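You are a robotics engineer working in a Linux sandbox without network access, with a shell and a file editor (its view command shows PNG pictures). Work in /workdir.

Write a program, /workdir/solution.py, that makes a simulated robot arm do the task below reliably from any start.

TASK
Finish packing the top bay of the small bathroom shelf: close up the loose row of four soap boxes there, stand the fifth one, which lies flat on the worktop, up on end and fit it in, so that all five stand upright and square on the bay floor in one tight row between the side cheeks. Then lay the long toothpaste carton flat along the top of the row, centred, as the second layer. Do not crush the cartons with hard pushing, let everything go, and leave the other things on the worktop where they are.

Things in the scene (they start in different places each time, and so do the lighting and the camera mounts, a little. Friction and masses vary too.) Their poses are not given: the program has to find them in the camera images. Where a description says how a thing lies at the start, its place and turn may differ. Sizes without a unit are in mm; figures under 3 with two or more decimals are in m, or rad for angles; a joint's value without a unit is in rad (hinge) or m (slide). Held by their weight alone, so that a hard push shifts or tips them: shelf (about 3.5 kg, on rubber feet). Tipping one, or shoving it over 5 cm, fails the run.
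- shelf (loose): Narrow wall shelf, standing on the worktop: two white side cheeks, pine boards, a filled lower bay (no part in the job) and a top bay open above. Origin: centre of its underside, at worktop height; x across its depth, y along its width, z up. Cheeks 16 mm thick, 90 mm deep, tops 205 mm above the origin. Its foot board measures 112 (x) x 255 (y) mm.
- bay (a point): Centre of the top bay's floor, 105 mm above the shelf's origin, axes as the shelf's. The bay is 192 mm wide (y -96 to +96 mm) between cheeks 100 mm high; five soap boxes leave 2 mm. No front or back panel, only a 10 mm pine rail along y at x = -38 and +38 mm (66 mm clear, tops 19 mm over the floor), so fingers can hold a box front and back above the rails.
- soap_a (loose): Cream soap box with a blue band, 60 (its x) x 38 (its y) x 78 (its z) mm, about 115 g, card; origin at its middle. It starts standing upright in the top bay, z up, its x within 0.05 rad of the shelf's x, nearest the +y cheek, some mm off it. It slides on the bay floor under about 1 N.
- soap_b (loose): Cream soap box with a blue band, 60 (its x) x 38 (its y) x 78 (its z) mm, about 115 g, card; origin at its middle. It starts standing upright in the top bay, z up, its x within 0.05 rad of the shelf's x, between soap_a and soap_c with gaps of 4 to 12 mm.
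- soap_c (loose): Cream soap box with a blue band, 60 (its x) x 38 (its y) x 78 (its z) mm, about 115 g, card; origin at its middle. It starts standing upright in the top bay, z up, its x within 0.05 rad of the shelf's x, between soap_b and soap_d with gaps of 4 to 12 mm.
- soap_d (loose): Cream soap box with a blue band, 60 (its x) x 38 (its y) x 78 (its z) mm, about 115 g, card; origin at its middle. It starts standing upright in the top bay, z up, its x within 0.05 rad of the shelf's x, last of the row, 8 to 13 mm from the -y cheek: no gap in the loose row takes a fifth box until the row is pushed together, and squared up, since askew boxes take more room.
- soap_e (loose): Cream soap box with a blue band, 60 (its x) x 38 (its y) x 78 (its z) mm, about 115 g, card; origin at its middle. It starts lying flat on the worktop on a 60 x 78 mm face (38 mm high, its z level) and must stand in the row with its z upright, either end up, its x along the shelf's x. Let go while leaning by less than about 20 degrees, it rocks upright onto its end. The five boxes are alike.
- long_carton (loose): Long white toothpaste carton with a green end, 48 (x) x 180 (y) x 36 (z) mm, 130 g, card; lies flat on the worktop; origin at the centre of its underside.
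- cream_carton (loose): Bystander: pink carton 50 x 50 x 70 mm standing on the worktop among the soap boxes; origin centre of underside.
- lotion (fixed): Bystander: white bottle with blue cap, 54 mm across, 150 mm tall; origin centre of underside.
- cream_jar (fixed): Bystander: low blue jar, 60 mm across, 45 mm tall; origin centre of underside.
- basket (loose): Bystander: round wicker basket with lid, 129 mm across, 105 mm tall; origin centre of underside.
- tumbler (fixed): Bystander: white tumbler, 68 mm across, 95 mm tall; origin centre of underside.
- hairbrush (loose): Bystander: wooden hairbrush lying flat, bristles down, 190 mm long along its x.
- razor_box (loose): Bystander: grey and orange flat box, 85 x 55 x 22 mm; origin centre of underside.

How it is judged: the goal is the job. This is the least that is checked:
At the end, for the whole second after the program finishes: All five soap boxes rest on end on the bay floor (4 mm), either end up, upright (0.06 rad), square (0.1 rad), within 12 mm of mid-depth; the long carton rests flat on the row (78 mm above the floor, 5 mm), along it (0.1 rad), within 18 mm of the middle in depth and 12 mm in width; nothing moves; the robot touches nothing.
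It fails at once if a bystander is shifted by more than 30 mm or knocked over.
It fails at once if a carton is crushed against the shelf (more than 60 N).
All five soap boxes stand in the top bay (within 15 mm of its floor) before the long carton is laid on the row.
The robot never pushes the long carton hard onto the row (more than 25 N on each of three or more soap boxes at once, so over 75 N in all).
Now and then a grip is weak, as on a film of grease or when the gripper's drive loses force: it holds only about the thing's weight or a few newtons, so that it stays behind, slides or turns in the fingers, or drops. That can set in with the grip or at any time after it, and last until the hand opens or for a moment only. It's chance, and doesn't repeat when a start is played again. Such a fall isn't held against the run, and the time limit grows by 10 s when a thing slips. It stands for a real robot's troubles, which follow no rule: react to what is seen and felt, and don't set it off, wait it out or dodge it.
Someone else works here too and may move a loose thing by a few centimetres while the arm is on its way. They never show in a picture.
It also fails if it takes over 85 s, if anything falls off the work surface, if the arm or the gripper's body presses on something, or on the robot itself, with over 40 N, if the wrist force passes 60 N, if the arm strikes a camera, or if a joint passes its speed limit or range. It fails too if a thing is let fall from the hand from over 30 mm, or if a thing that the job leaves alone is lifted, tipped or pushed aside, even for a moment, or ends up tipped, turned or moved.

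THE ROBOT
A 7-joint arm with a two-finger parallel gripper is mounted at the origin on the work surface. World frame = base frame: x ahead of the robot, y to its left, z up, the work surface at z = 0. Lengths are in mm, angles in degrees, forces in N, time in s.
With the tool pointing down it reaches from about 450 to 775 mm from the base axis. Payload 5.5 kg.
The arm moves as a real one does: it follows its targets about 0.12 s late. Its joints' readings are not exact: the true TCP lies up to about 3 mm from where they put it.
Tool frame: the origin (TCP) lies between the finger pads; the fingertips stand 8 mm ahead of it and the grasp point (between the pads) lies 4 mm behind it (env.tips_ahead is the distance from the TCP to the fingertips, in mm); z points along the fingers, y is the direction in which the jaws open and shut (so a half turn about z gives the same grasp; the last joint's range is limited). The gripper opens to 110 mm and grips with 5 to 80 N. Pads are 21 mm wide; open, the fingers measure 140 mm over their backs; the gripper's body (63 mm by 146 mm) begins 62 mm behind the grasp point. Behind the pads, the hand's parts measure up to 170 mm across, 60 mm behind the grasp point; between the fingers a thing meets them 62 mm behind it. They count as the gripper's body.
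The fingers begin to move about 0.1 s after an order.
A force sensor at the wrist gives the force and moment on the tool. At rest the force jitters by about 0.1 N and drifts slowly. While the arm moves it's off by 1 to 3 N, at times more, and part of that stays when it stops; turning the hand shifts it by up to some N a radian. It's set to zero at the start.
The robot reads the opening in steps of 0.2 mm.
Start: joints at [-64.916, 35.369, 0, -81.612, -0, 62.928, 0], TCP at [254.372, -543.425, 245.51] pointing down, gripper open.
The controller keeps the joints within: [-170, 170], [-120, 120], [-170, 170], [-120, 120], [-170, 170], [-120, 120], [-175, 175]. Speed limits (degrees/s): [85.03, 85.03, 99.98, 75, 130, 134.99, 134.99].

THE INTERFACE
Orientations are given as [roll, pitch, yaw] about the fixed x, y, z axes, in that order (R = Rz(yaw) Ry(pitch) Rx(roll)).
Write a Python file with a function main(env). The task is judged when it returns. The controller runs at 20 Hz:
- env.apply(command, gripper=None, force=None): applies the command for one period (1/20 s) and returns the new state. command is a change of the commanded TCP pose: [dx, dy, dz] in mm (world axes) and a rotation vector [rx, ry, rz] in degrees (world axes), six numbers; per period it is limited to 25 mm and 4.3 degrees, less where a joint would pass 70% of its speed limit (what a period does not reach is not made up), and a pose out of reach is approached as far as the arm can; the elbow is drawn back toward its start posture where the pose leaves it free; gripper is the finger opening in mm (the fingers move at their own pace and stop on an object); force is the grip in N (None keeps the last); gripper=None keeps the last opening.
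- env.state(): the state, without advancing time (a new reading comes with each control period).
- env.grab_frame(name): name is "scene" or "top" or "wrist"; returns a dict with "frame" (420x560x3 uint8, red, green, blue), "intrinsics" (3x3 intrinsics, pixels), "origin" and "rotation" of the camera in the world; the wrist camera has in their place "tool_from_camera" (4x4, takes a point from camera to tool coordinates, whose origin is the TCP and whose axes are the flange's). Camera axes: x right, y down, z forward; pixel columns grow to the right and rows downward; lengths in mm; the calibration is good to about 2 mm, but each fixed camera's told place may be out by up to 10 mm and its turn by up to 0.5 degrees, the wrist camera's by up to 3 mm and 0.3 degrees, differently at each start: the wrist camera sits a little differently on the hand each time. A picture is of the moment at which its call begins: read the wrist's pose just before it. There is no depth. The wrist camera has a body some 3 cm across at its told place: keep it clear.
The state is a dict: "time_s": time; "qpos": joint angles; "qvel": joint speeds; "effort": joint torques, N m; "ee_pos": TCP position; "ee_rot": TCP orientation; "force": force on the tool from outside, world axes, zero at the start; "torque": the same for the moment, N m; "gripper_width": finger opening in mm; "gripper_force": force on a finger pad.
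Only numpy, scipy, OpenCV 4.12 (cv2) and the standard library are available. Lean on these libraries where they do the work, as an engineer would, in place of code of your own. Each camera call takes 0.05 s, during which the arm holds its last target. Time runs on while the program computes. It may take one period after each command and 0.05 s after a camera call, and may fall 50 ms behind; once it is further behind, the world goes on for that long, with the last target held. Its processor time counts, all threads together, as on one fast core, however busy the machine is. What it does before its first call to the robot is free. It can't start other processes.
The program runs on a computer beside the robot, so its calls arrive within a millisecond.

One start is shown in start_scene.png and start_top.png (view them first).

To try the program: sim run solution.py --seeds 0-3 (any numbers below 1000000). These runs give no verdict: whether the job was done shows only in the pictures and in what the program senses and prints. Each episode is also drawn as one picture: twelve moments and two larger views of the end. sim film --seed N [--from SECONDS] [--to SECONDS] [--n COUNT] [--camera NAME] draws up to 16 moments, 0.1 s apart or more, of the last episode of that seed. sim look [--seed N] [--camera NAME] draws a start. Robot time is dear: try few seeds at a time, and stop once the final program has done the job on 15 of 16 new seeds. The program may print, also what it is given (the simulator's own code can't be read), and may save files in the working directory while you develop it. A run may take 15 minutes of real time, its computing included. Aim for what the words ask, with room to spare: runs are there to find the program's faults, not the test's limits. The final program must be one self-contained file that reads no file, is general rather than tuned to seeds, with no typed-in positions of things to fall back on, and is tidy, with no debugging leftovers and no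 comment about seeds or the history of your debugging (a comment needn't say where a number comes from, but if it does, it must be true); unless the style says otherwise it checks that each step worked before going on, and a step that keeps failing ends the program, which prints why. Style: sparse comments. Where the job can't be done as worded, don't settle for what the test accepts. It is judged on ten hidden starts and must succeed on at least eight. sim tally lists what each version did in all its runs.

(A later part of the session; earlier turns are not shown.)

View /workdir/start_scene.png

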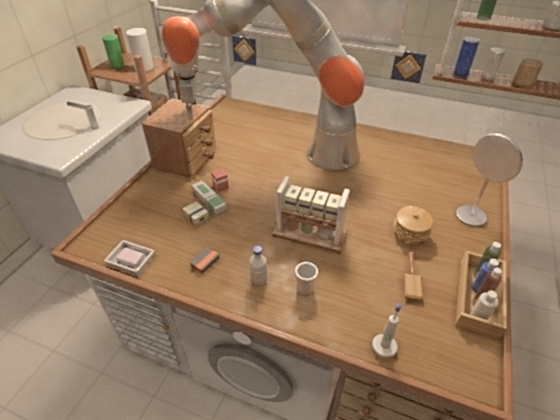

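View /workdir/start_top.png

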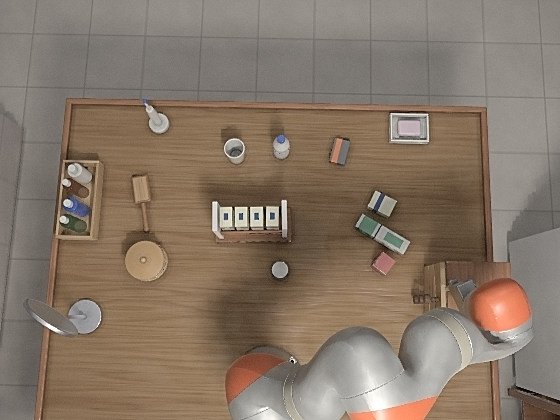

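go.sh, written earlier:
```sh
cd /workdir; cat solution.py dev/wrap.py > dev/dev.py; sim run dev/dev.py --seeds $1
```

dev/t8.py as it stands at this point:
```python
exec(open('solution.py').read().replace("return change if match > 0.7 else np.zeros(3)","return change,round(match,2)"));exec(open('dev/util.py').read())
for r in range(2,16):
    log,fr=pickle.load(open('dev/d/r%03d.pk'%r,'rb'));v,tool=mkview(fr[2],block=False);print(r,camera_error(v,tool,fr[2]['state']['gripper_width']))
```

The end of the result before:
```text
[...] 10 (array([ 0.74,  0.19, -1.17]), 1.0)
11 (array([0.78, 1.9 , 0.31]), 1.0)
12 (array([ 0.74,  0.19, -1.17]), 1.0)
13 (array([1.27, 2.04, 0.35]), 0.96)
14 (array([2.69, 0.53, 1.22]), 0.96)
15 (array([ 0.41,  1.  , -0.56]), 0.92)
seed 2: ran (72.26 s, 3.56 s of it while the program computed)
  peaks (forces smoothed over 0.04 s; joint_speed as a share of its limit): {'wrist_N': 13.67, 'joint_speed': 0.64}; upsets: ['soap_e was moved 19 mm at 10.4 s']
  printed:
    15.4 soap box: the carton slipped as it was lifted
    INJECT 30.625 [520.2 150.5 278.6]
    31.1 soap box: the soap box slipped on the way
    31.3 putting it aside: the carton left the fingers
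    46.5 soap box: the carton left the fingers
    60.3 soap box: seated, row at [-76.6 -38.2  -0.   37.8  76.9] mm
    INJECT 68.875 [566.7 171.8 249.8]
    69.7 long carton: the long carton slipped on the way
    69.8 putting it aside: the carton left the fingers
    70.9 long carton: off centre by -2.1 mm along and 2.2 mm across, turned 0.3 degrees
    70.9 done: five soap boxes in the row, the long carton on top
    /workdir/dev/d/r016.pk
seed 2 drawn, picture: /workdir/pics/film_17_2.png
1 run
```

```bash
cd /workdir; sim run solution.py --seeds 100-103
```

```text
seed 100: ran (44.77 s, 0.82 s of it while the program computed)
  peaks (forces smoothed over 0.04 s; joint_speed as a share of its limit): {'wrist_N': 13.34, 'joint_speed': 0.63}
  printed:
    soap box: seated, row at [-77.  -38.6  -0.4  37.6  77.6] mm
    long carton: off centre by -0.1 mm along and 0.1 mm across, turned 0.4 degrees
    done: five soap boxes in the row, the long carton on top
seed 101: ran (44.55 s, 0.75 s of it while the program computed)
  peaks (forces smoothed over 0.04 s; joint_speed as a share of its limit): {'wrist_N': 13.33, 'joint_speed': 0.65}
  printed:
    soap box: seated, row at [-78.4 -40.3  -2.3  36.1  75.9] mm
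    long carton: off centre by 1.3 mm along and 0.2 mm across, turned -0.1 degrees
    done: five soap boxes in the row, the long carton on top
seed 102: ran (48.68 s, 0.78 s of it while the program computed)
  peaks (forces smoothed over 0.04 s; joint_speed as a share of its limit): {'wrist_N': 14.28, 'joint_speed': 0.7}; upsets: ['soap_e was moved 26 mm at 10.7 s']
  printed:
    soap box: seated, row at [-76.8 -38.8  -0.7  37.7  76.9] mm
    long carton: off centre by -2.1 mm along and -0.5 mm across, turned 0.0 degrees
    done: five soap boxes in the row, the long carton on top
seed 103: ran (43.24 s, 0.84 s of it while the program computed)
  peaks (forces smoothed over 0.04 s; joint_speed as a share of its limit): {'wrist_N': 14.58, 'joint_speed': 0.58}; upsets: ['soap_e was moved 18 mm at 4.4 s']
  printed:
    soap box: seated, row at [-77.1 -39.   -0.7  37.7  77. ] mm
    long carton: off centre by 0.5 mm along and 1.5 mm across, turned -0.9 degrees
    done: five soap boxes in the row, the long carton on top
seed 100 drawn, picture: /workdir/pics/film_21_100.png
seed 101 drawn, picture: /workdir/pics/film_21_101.png
seed 102 drawn, picture: /workdir/pics/film_21_102.png
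seed 103 drawn, picture: /workdir/pics/film_21_103.png
4 run
```

```bash
cd /workdir; cat > dev/ends.py <<'E'
import sys,glob,cv2,numpy as np,os
I=[]
for s in sys.argv[1:]:
    f=max(glob.glob(f'pics/film_*_{s}.png'),key=os.path.getmtime);m=cv2.imread(f)
    im=np.hstack([m[675:,150:450],cv2.resize(m[:225,:300],(600,450))[:,40:540],cv2.resize(m[450:675,900:],(600,450))[:,40:540]])[:400]
    im=im.copy();cv2.putText(im,s,(5,60),0,1,(0,255,255),2);I.append(im)
cv2.imwrite('m.png',np.vstack(I))
E
python3 dev/ends.py 100 101 102 103
```

View /workdir/m.png

```bash
cd /workdir; sim film --seed 102 --from 11 --to 24 --n 16
```

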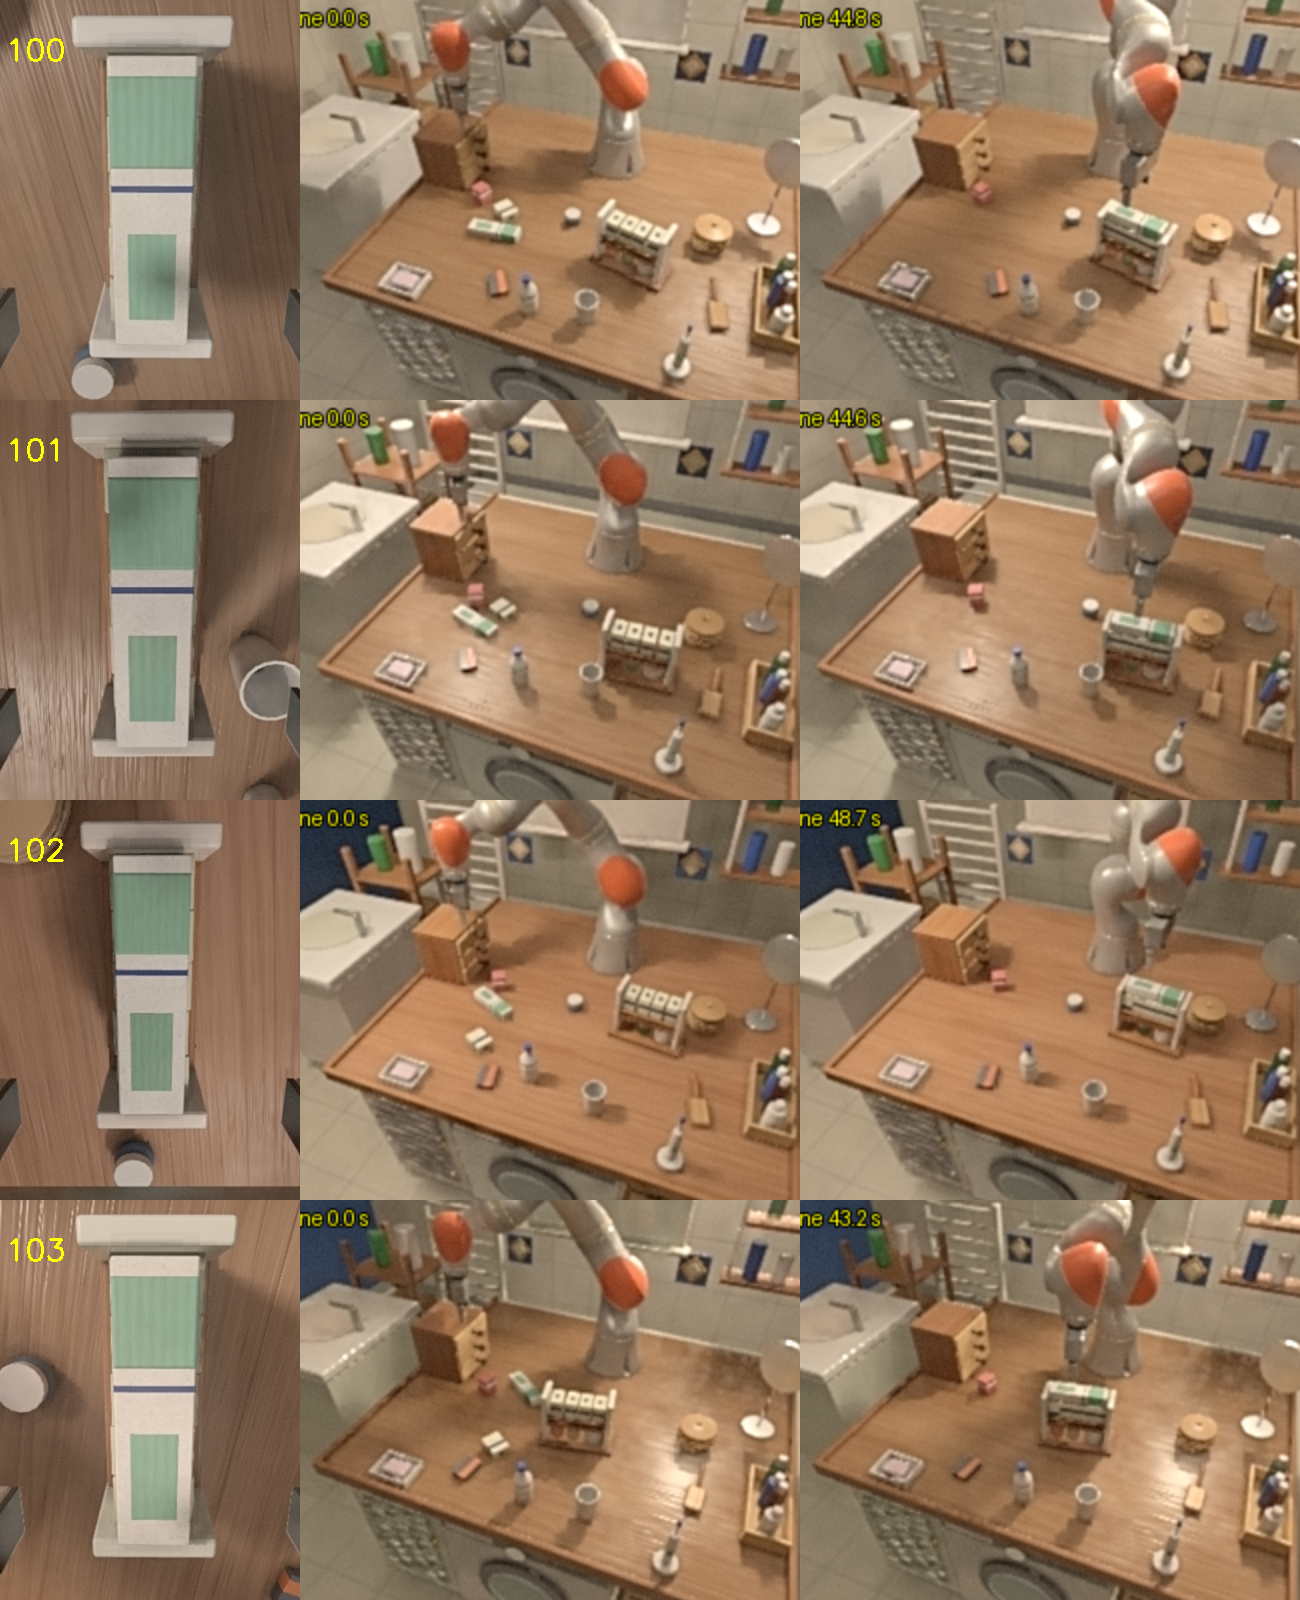

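```text
picture: /workdir/pics/part_0_102.png
```

View /workdir/pics/part_0_102.png

```bash
cd /workdir; bash dev/go.sh 102; cat > dev/t9.py <<'E'
exec(open('solution.py').read());exec(open('dev/util.py').read())
import glob
V=np.array([85,85,100,75,130,135,135])
for f in sorted(glob.glob('dev/d/r0*.pk'))[4:]:
    log,fr=pickle.load(open(f,'rb'))
    q=np.array([s['qpos'] for c,g,_,s in log]);u=np.abs([s['qvel'] for c,g,_,s in log])/V;t=np.array([s['time_s'] for c,g,_,s in log])
    i=u.max(1).argmax();print(f,'peak %.2f joint %d t %.1f'%(u[i].max(),u[i].argmax()+1,t[i]),'n>.68',(u.max(1)>.68).sum(),'max|q|',np.abs(q).max(0).round())
P=np.cumsum([c[:3] for c,g,_,s in log],axis=0)+fr[0]['state']['ee_pos'];print('end drift',P[-1]-log[-1][3]['ee_pos'])
v,tool=mkview(fr[2],block=False);err=camera_error(v,tool,110.6);out=[]
print([round(f['state']['time_s'],1) for f in fr])
v,tool=mkview(fr[5],err);sh=locate_shelf(v,survey_shelf(mkview(fr[0])[0]))[0]
for f in fr[-3:]:
    v,tool=mkview(f,err);print(tool,fit_shelf(v,sh),sh,locate_shelf(v,sh));out.append(draw(v,cheeks(sh),2)[:,300:820])
cv2.imwrite('m.png',np.hstack(out))
E
python3 dev/t9.py
```

View /workdir/m.png

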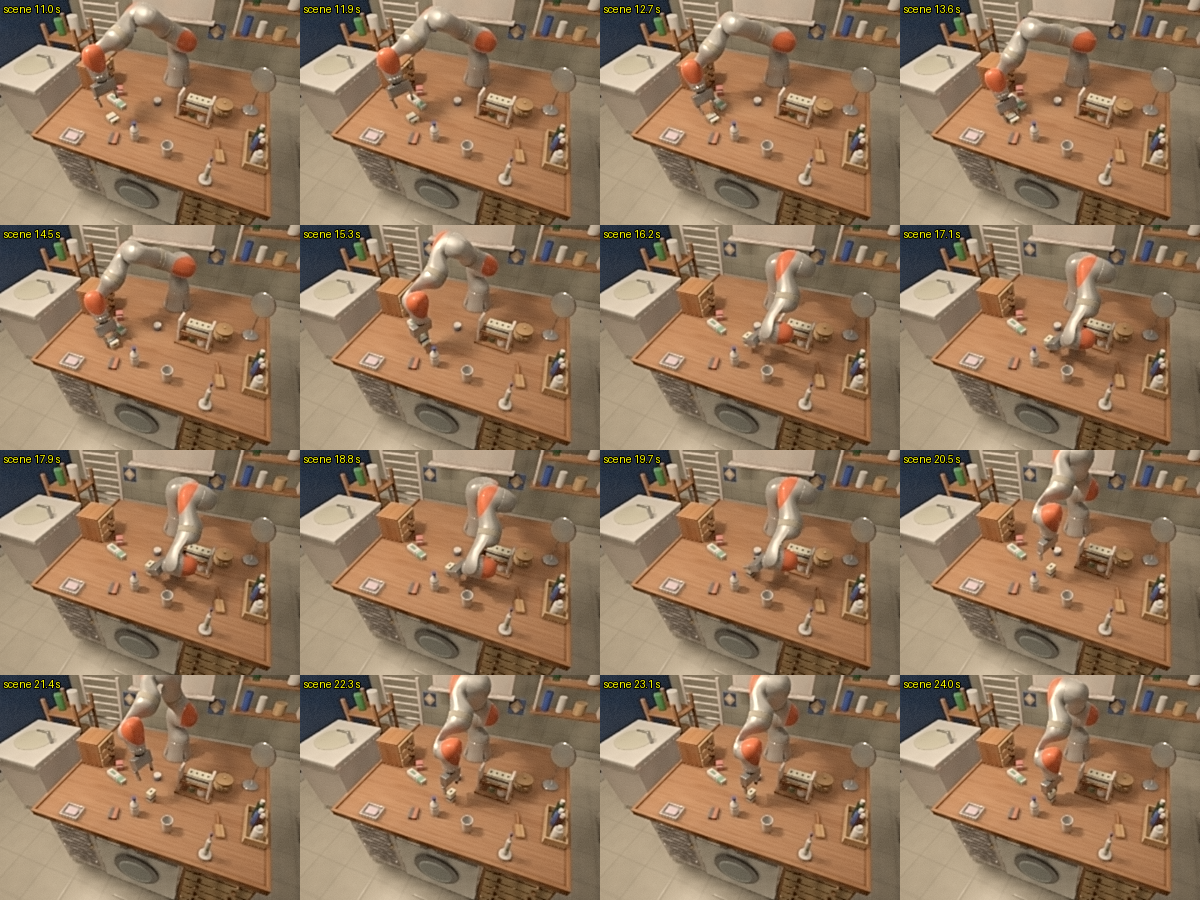

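```text
seed 102: ran (49.01 s, 0.76 s of it while the program computed)
  peaks (forces smoothed over 0.04 s; joint_speed as a share of its limit): {'wrist_N': 13.92, 'joint_speed': 0.7}; upsets: ['soap_e was moved 26 mm at 10.6 s']
  printed:
    34.0 soap box: seated, row at [-78.4 -40.4  -2.2  35.9  75.5] mm
    47.7 stopped: the wrist camera does not find the shelf
    /workdir/dev/d/r017.pk
seed 102 drawn, picture: /workdir/pics/film_22_102.png
1 run
dev/d/r005.pk peak 0.59 joint 1 t 24.1 n>.68 0 max|q| [ 65.  65.  32. 113.  90.  82. 139.]
dev/d/r006.pk peak 0.65 joint 1 t 20.5 n>.68 0 max|q| [ 65.  73.  33. 114.  22.  81. 155.]
dev/d/r007.pk peak 0.67 joint 2 t 18.8 n>.68 0 max|q| [ 65.  74.  42. 111.  51.  79. 143.]
dev/d/r008.pk peak 0.65 joint 1 t 30.1 n>.68 0 max|q| [ 65.  74.  39. 105.  27.  73. 145.]
dev/d/r009.pk peak 0.64 joint 7 t 26.6 n>.68 0 max|q| [ 65.  75.  49. 120.  40.  98. 133.]
dev/d/r010.pk peak 0.67 joint 1 t 27.6 n>.68 0 max|q| [ 65.  74.  28. 105.  24.  91. 134.]
dev/d/r011.pk peak 0.61 joint 7 t 14.0 n>.68 0 max|q| [ 65.  72.  51. 111.  37. 100. 151.]
dev/d/r012.pk peak 0.62 joint 1 t 11.8 n>.68 0 max|q| [ 65.  74.  28. 105.  24.  81. 134.]
dev/d/r013.pk peak 0.65 joint 1 t 20.6 n>.68 0 max|q| [ 65.  62.  32. 103.  34.  77. 143.]
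dev/d/r014.pk peak 0.64 joint 1 t 19.1 n>.68 0 max|q| [ 65.  71.  36. 103.  27.  77. 136.]
dev/d/r015.pk peak 0.65 joint 1 t 36.6 n>.68 0 max|q| [ 65.  73.  32. 114.  28.  81. 155.]
dev/d/r016.pk peak 0.64 joint 1 t 24.1 n>.68 0 max|q| [ 65.  71.  35. 103.  27.  97. 143.]
dev/d/r017.pk peak 0.70 joint 1 t 15.4 n>.68 13 max|q| [ 65.  73.  34. 115.  26.  80. 123.]
end drift [-1.96 10.41  9.49]
[0.0, 0.1, 0.1, 3.0, 3.7, 9.3, 11.3, 12.3, 14.5, 21.1, 22.2, 24.5, 26.4, 33.9, 36.1, 37.9, 40.1, 43.5, 46.9, 47.2, 47.7]
[411.93 218.58 309.72 263.6   -0.01] [414.85 234.9    0.   264.26   0.  ] [414.79 234.81   0.   264.26   0.  ] (array([414.85, 234.9 ,   0.  , 264.26,   0.  ]), [])
[411.83 218.45 309.98 263.61   0.  ] [414.92 235.02   0.   264.3    0.  ] [414.79 234.81   0.   264.26   0.  ] (array([414.92, 235.02,   0.  , 264.3 ,   0.  ]), [])
[411.87 218.48 339.82 263.61  -0.01] None [414.79 234.81   0.   264.26   0.  ] (None, [])
```

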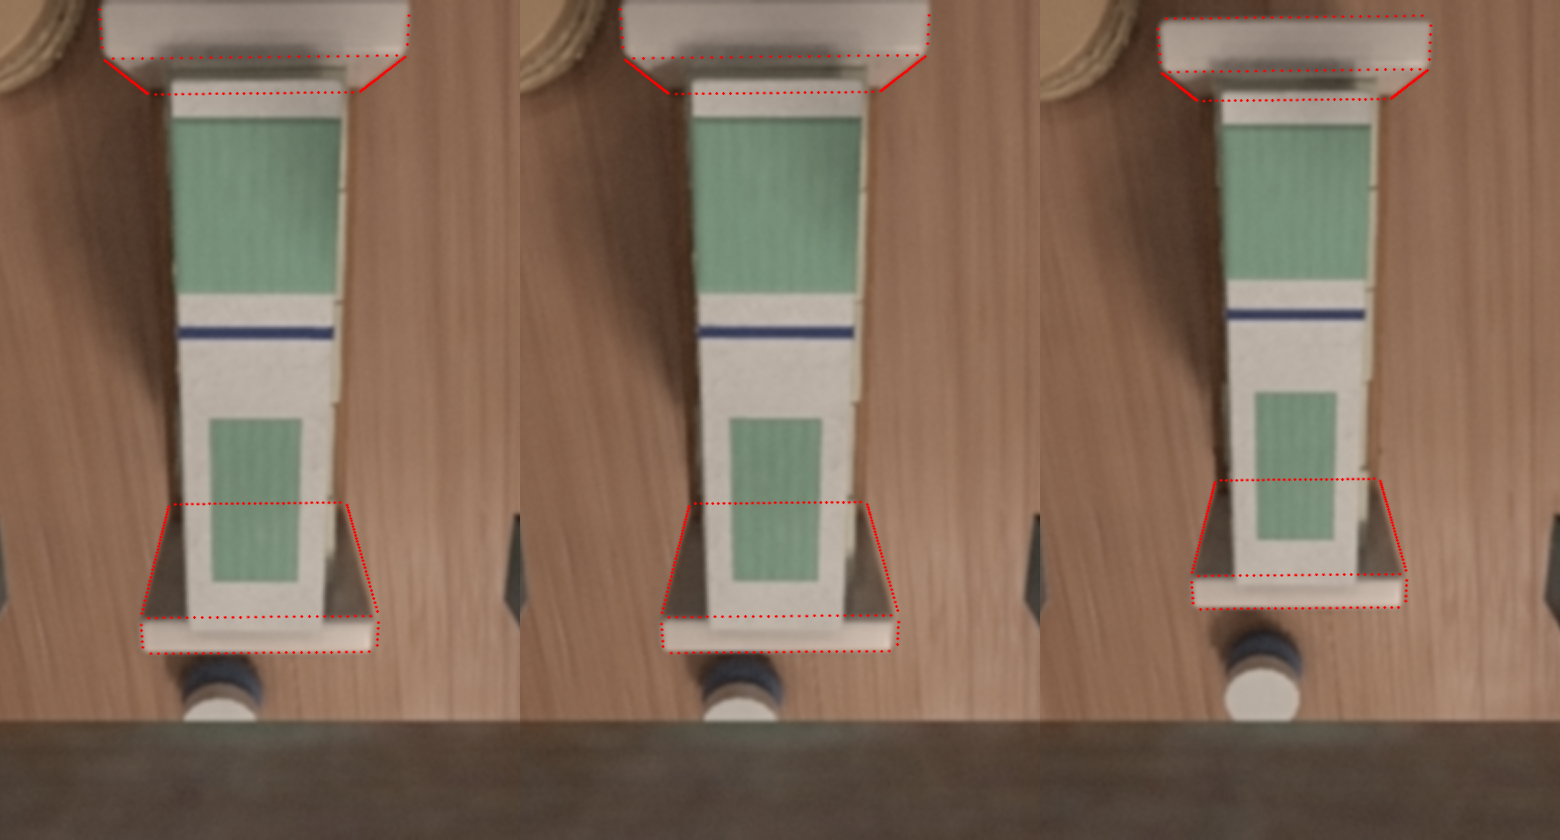

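```bash
cd /workdir; cat > dev/t10.py <<'E'
exec(open('solution.py').read());exec(open('dev/util.py').read())
def fs(view,shelf,sz,others=()):
    samples = np.concatenate([to_local(shelf, to_world(c.pose, visible_edges(c, view.eye, True))) for c in cheeks(shelf)], axis=1)
    return fit_edges(view, lambda d: to_world(shelf+np.r_[d,0], samples), (10, 10, sz, 5),5,others)
for r in (2,5,6,7,8,9,11,13,15,17):
    log,fr=pickle.load(open('dev/d/r%03d.pk'%r,'rb'))
    v,tool=mkview(fr[2],block=False);err=camera_error(v,tool,fr[2]['state']['gripper_width'])
    sh=locate_shelf(mkview(fr[3],err)[0],survey_shelf(mkview(fr[0])[0]))[0];print(r,sh)
    for f in fr[3:]:
        if f['name']!='wrist':continue
        v,tool=mkview(f,err);loc=to_local(sh,tool[:3]);w=f['state']['gripper_width']
        if np.abs(loc[:2]).max()>45 or abs(tool[4])>5 or not(w>100 and tool[2]>290 or abs(w-48)<2):continue
        L=labels(v);oth=[Box((184,52,38),raised(sh,201))] if len(L)<3 and w>100 else []
        if w<50: oth=[Box((184,52,38),moved(tool,z=-1))]
        a,m=fs(v,sh,1e-3);b,n=fs(v,sh,1,oth);s2=sh+np.r_[b,0]
        p=np.sort(to_local(s2,v.on_plane(v.project(L),184+s2[2]))[:,0]) if len(L) else ''
        print('   w%3d z%d fixed %.2f'%(w,tool[2],m),a[[0,1,3]],' free %.2f'%n,b,p)
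E
python3 dev/t10.py
```

```text
2 [533.89 228.95   0.   257.87   0.  ]
   w110 z299 fixed 0.86 [ 0.03 -0.01 -0.01]  free 0.87 [ 0.02 -0.08 -0.52 -0.07] [-72.22 -25.64  20.57  66.68]
   w110 z299 fixed 0.73 [ 0.14  0.4  -0.19]  free 0.91 [ 0.4   1.21  1.42 -0.39] [-75.45 -37.39   0.55  38.4 ]
   w110 z299 fixed 0.82 [ 0.06  0.19 -0.1 ]  free 0.90 [ 0.34  1.22  1.46 -0.4 ] [-75.4  -37.41   0.61  38.38  77.17]
5 [467.65 152.33   0.   256.12   0.  ]
   w110 z299 fixed 0.85 [ 0.    0.   -0.01]  free 0.83 [-0.   -0.02 -0.09 -0.01] [-72.66 -26.47  23.11  67.29 159.75]
   w110 z299 fixed 0.88 [-0.01 -0.18  0.02]  free 0.90 [ 0.26  0.85  1.35 -0.64] [-75.63 -37.54   0.37  38.22]
   w110 z309 fixed 0.96 [-0.09 -0.42  0.02]  free 0.96 [-0.1  -0.54 -0.76 -0.19] [-76.96 -38.64  -0.44  37.9   77.01]
   w 47 z244 fixed 0.73 [ 0.57 -0.85 -0.17]  free 0.98 [ 0.07 -0.31 -2.29 -0.22] 
   w109 z309 fixed 0.76 [-0.36 -0.52 -0.19]  free 0.88 [-0.04 -0.6  -0.78 -0.23] 
6 [632.01 185.94   0.   272.3    0.  ]
   w110 z299 fixed 0.92 [0. 0. 0.]  free 0.90 [-0.49 -0.07 -0.18 -0.26] [-70.98 -23.52  20.83  66.7 ]
   w110 z299 fixed 0.90 [-0.13 -0.05  0.03]  free 0.90 [-0.12 -0.05 -0.03  0.03] [-76.5  -38.29  -0.13  38.04]
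   w110 z309 fixed 0.89 [-0.1   0.05 -0.01]  free 0.90 [-0.11  0.01 -0.08 -0.02] [-76.4  -38.16   0.09  38.1   76.99]
   w 47 z244 fixed 0.87 [-0.47 -0.68 -0.11]  free 0.98 [ 0.17 -0.   -2.82 -0.18] 
   w109 z309 fixed 0.66 [ 0.44  0.23 -0.36]  free 0.87 [ 0.09  1.17  1.21 -0.76] 
7 [687.33  82.34   0.   257.85   0.  ]
   w110 z299 fixed 0.95 [-0. -0.  0.]  free 0.96 [-0.05  0.16  0.58  0.03] [-70.99 -25.38  19.73  65.34]
   w110 z299 fixed 0.99 [-0.   -0.18 -0.05]  free 0.99 [ 0.11  0.07  0.52 -0.01] [-77.   -38.58  -0.56  37.64]
   w110 z309 fixed 0.90 [-0.11 -0.14 -0.07]  free 0.90 [-0.04 -0.02  0.31 -0.04] [-77.07 -38.79  -0.79  37.53  76.37]
   w 47 z244 fixed 0.84 [0.52 0.   0.19]  free 0.98 [ 0.51 -0.02 -0.31  0.21] 
   w109 z309 fixed 0.73 [-0.13 -0.35 -0.12]  free 0.86 [-0.13 -0.35  0.04 -0.12] 
8 [547.33 231.86   0.   263.44   0.  ]
   w110 z299 fixed 0.86 [ 0.01  0.   -0.01]  free 0.89 [ 0.24  0.87  1.25 -0.35] [-69.5  -25.88  20.34  67.86]
   w110 z299 fixed 0.77 [ 0.24  0.09 -0.22]  free 0.93 [ 0.36  0.72  1.25 -0.43] [-74.64 -36.57   1.42  39.32]
   w110 z309 fixed 0.85 [ 0.35 -0.14 -0.13]  free 0.87 [ 0.37  0.72  1.19 -0.36] [-74.68 -36.49   1.36  39.45  77.81]
   w 47 z244 fixed 0.82 [ 0.06 -0.24 -0.11]  free 1.00 [-3.39  0.21 -1.96 -1.84] 
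   w109 z309 fixed 0.75 [ 0.3   0.36 -0.21]  free 0.85 [ 0.34  0.68  1.14 -0.37] 
9 [548.08 290.35   0.   282.6    0.  ]
   w110 z299 fixed 0.94 [-0.  0. -0.]  free 0.94 [-0.01 -0.01 -0.05  0.  ] [-71.16 -23.39  19.84  67.59]
   w110 z299 fixed 0.93 [-0.43  0.11 -0.23]  free 0.93 [-0.45  0.2   0.26 -0.23] [-76.38 -38.04   0.05  38.16]
   w110 z309 fixed 0.92 [ 0.19 -0.03  0.09]  free 0.94 [ 0.08 -0.08 -0.35  0.08] [-76.78 -38.31  -0.1   38.11  76.78]
   w 47 z244 fixed 0.79 [ 0.23 -0.07  0.02]  free 1.00 [-0.4   0.21 -2.25  0.03] 
   w109 z309 fixed 0.81 [ 0.1  -0.12 -0.02]  free 0.95 [ 0.01 -0.17 -0.38 -0.02] 
11 [494.   231.07   0.   262.22   0.  ]
   w110 z299 fixed 0.94 [-0.  0. -0.]  free 0.94 [ 0.    0.    0.02 -0.  ] [-72.77 -24.98  21.27  66.15]
   w110 z299 fixed 0.95 [-0.39 -0.01 -0.13]  free 0.95 [-0.38  0.03  0.13 -0.11] [-75.72 -37.61   0.59  38.73]
   w110 z309 fixed 0.94 [ 0.11 -0.09 -0.  ]  free 0.95 [ 0.11 -0.09 -0.   -0.  ] [-75.86 -37.76   0.52  38.69  77.48]
   w 47 z244 fixed 0.93 [-1.04 -0.56 -0.3 ]  free 1.00 [ 0.23  0.02 -3.25 -0.16] 
   w109 z309 fixed 0.80 [ 0.13 -0.11 -0.  ]  free 0.94 [ 0.13 -0.09  0.02  0.  ] 
13 [632.26 223.3    0.   277.73   0.  ]
   w110 z299 fixed 0.89 [0.01 0.   0.  ]  free 0.88 [0.04 0.06 0.23 0.02] [-71.2  -25.38  22.    66.57]
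   w110 z299 fixed 0.86 [-0.01  0.03  0.07]  free 0.72 [-0.25 -1.35 -1.58  0.02] [-76.07 -37.67   0.84  39.44]
   w110 z299 fixed 0.73 [-0.01 -0.1   0.06]  free 0.82 [-0.07 -1.66 -1.89 -0.03] [-78.81 -40.37  -1.77  36.42]
   w110 z309 fixed 0.86 [-0.41 -1.13 -0.26]  free 0.89 [-0.31 -1.07 -1.2  -0.21] [-78.32 -39.78  -1.59  36.71  77.14]
   w 47 z244 fixed 0.67 [ 4.31 -0.07  2.53]  free 0.83 [1.75 0.13 0.   1.16] 
   w109 z309 fixed 0.66 [-0.16 -0.18 -0.06]  free 0.71 [0.26 1.68 2.42 0.04] 
15 [632.   185.95   0.   272.3    0.  ]
   w110 z299 fixed 0.96 [-0.26 -0.02 -0.1 ]  free 0.91 [-0.5  -0.06 -0.19 -0.25] [-70.99 -23.54  20.8   66.73]
   w110 z299 fixed 0.94 [-0.15 -0.04 -0.01]  free 0.94 [-0.18 -0.03  0.02 -0.02] [-76.46 -38.26  -0.1   38.05]
   w110 z329 fixed 0.93 [-0.33 -0.41 -0.19]  free 0.93 [-0.25 -0.41 -0.88 -0.24] [-76.89 -38.49]
   w110 z310 fixed 0.94 [-0.19 -0.12 -0.07]  free 0.92 [-0.32 -0.24 -0.37 -0.24] [-76.6  -38.52  -0.36  38.48  77.76]
   w109 z330 fixed 0.71 [-0.26 -0.63 -0.17]  free 0.86 [-0.15 -0.62 -0.99 -0.29] 
17 [413.51 233.45   0.   263.64   0.  ]
   w110 z299 fixed 0.56 [0.02 0.01 0.01]  free 0.68 [ 0.39  0.2  -1.86  0.27] [-72.84 -25.39  20.    67.83]
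   w110 z299 fixed 0.94 [1.3  1.37 0.62]  free 0.87 [ 0.78 -0.51 -2.73  0.43] [-79.06 -40.54  -1.91  36.65]
   w110 z310 fixed 0.65 [-0.04 -0.05 -0.06]  free 0.79 [ 0.94  0.15 -1.93  0.44] [-78.2  -39.88  -1.4   36.95  76.86]
   w 47 z244 fixed 0.71 [-0.61 -0.31 -0.15]  free 0.79 [-0.53  0.17 -0.57 -0.13] 
   w109 z309 fixed 0.58 [0.25 1.65 0.02]  free 0.89 [ 0.75 -0.79 -3.05  0.36] 
   w110 z309 fixed 0.45 [-0.22 -0.85 -0.11]  free 0.80 [ 0.67 -0.6  -3.17  0.46] 
   w110 z339 fixed 0.49 [ 0.23  0.29 -0.04]  free 0.68 [ 0.52  0.44 -1.91  0.14]
```

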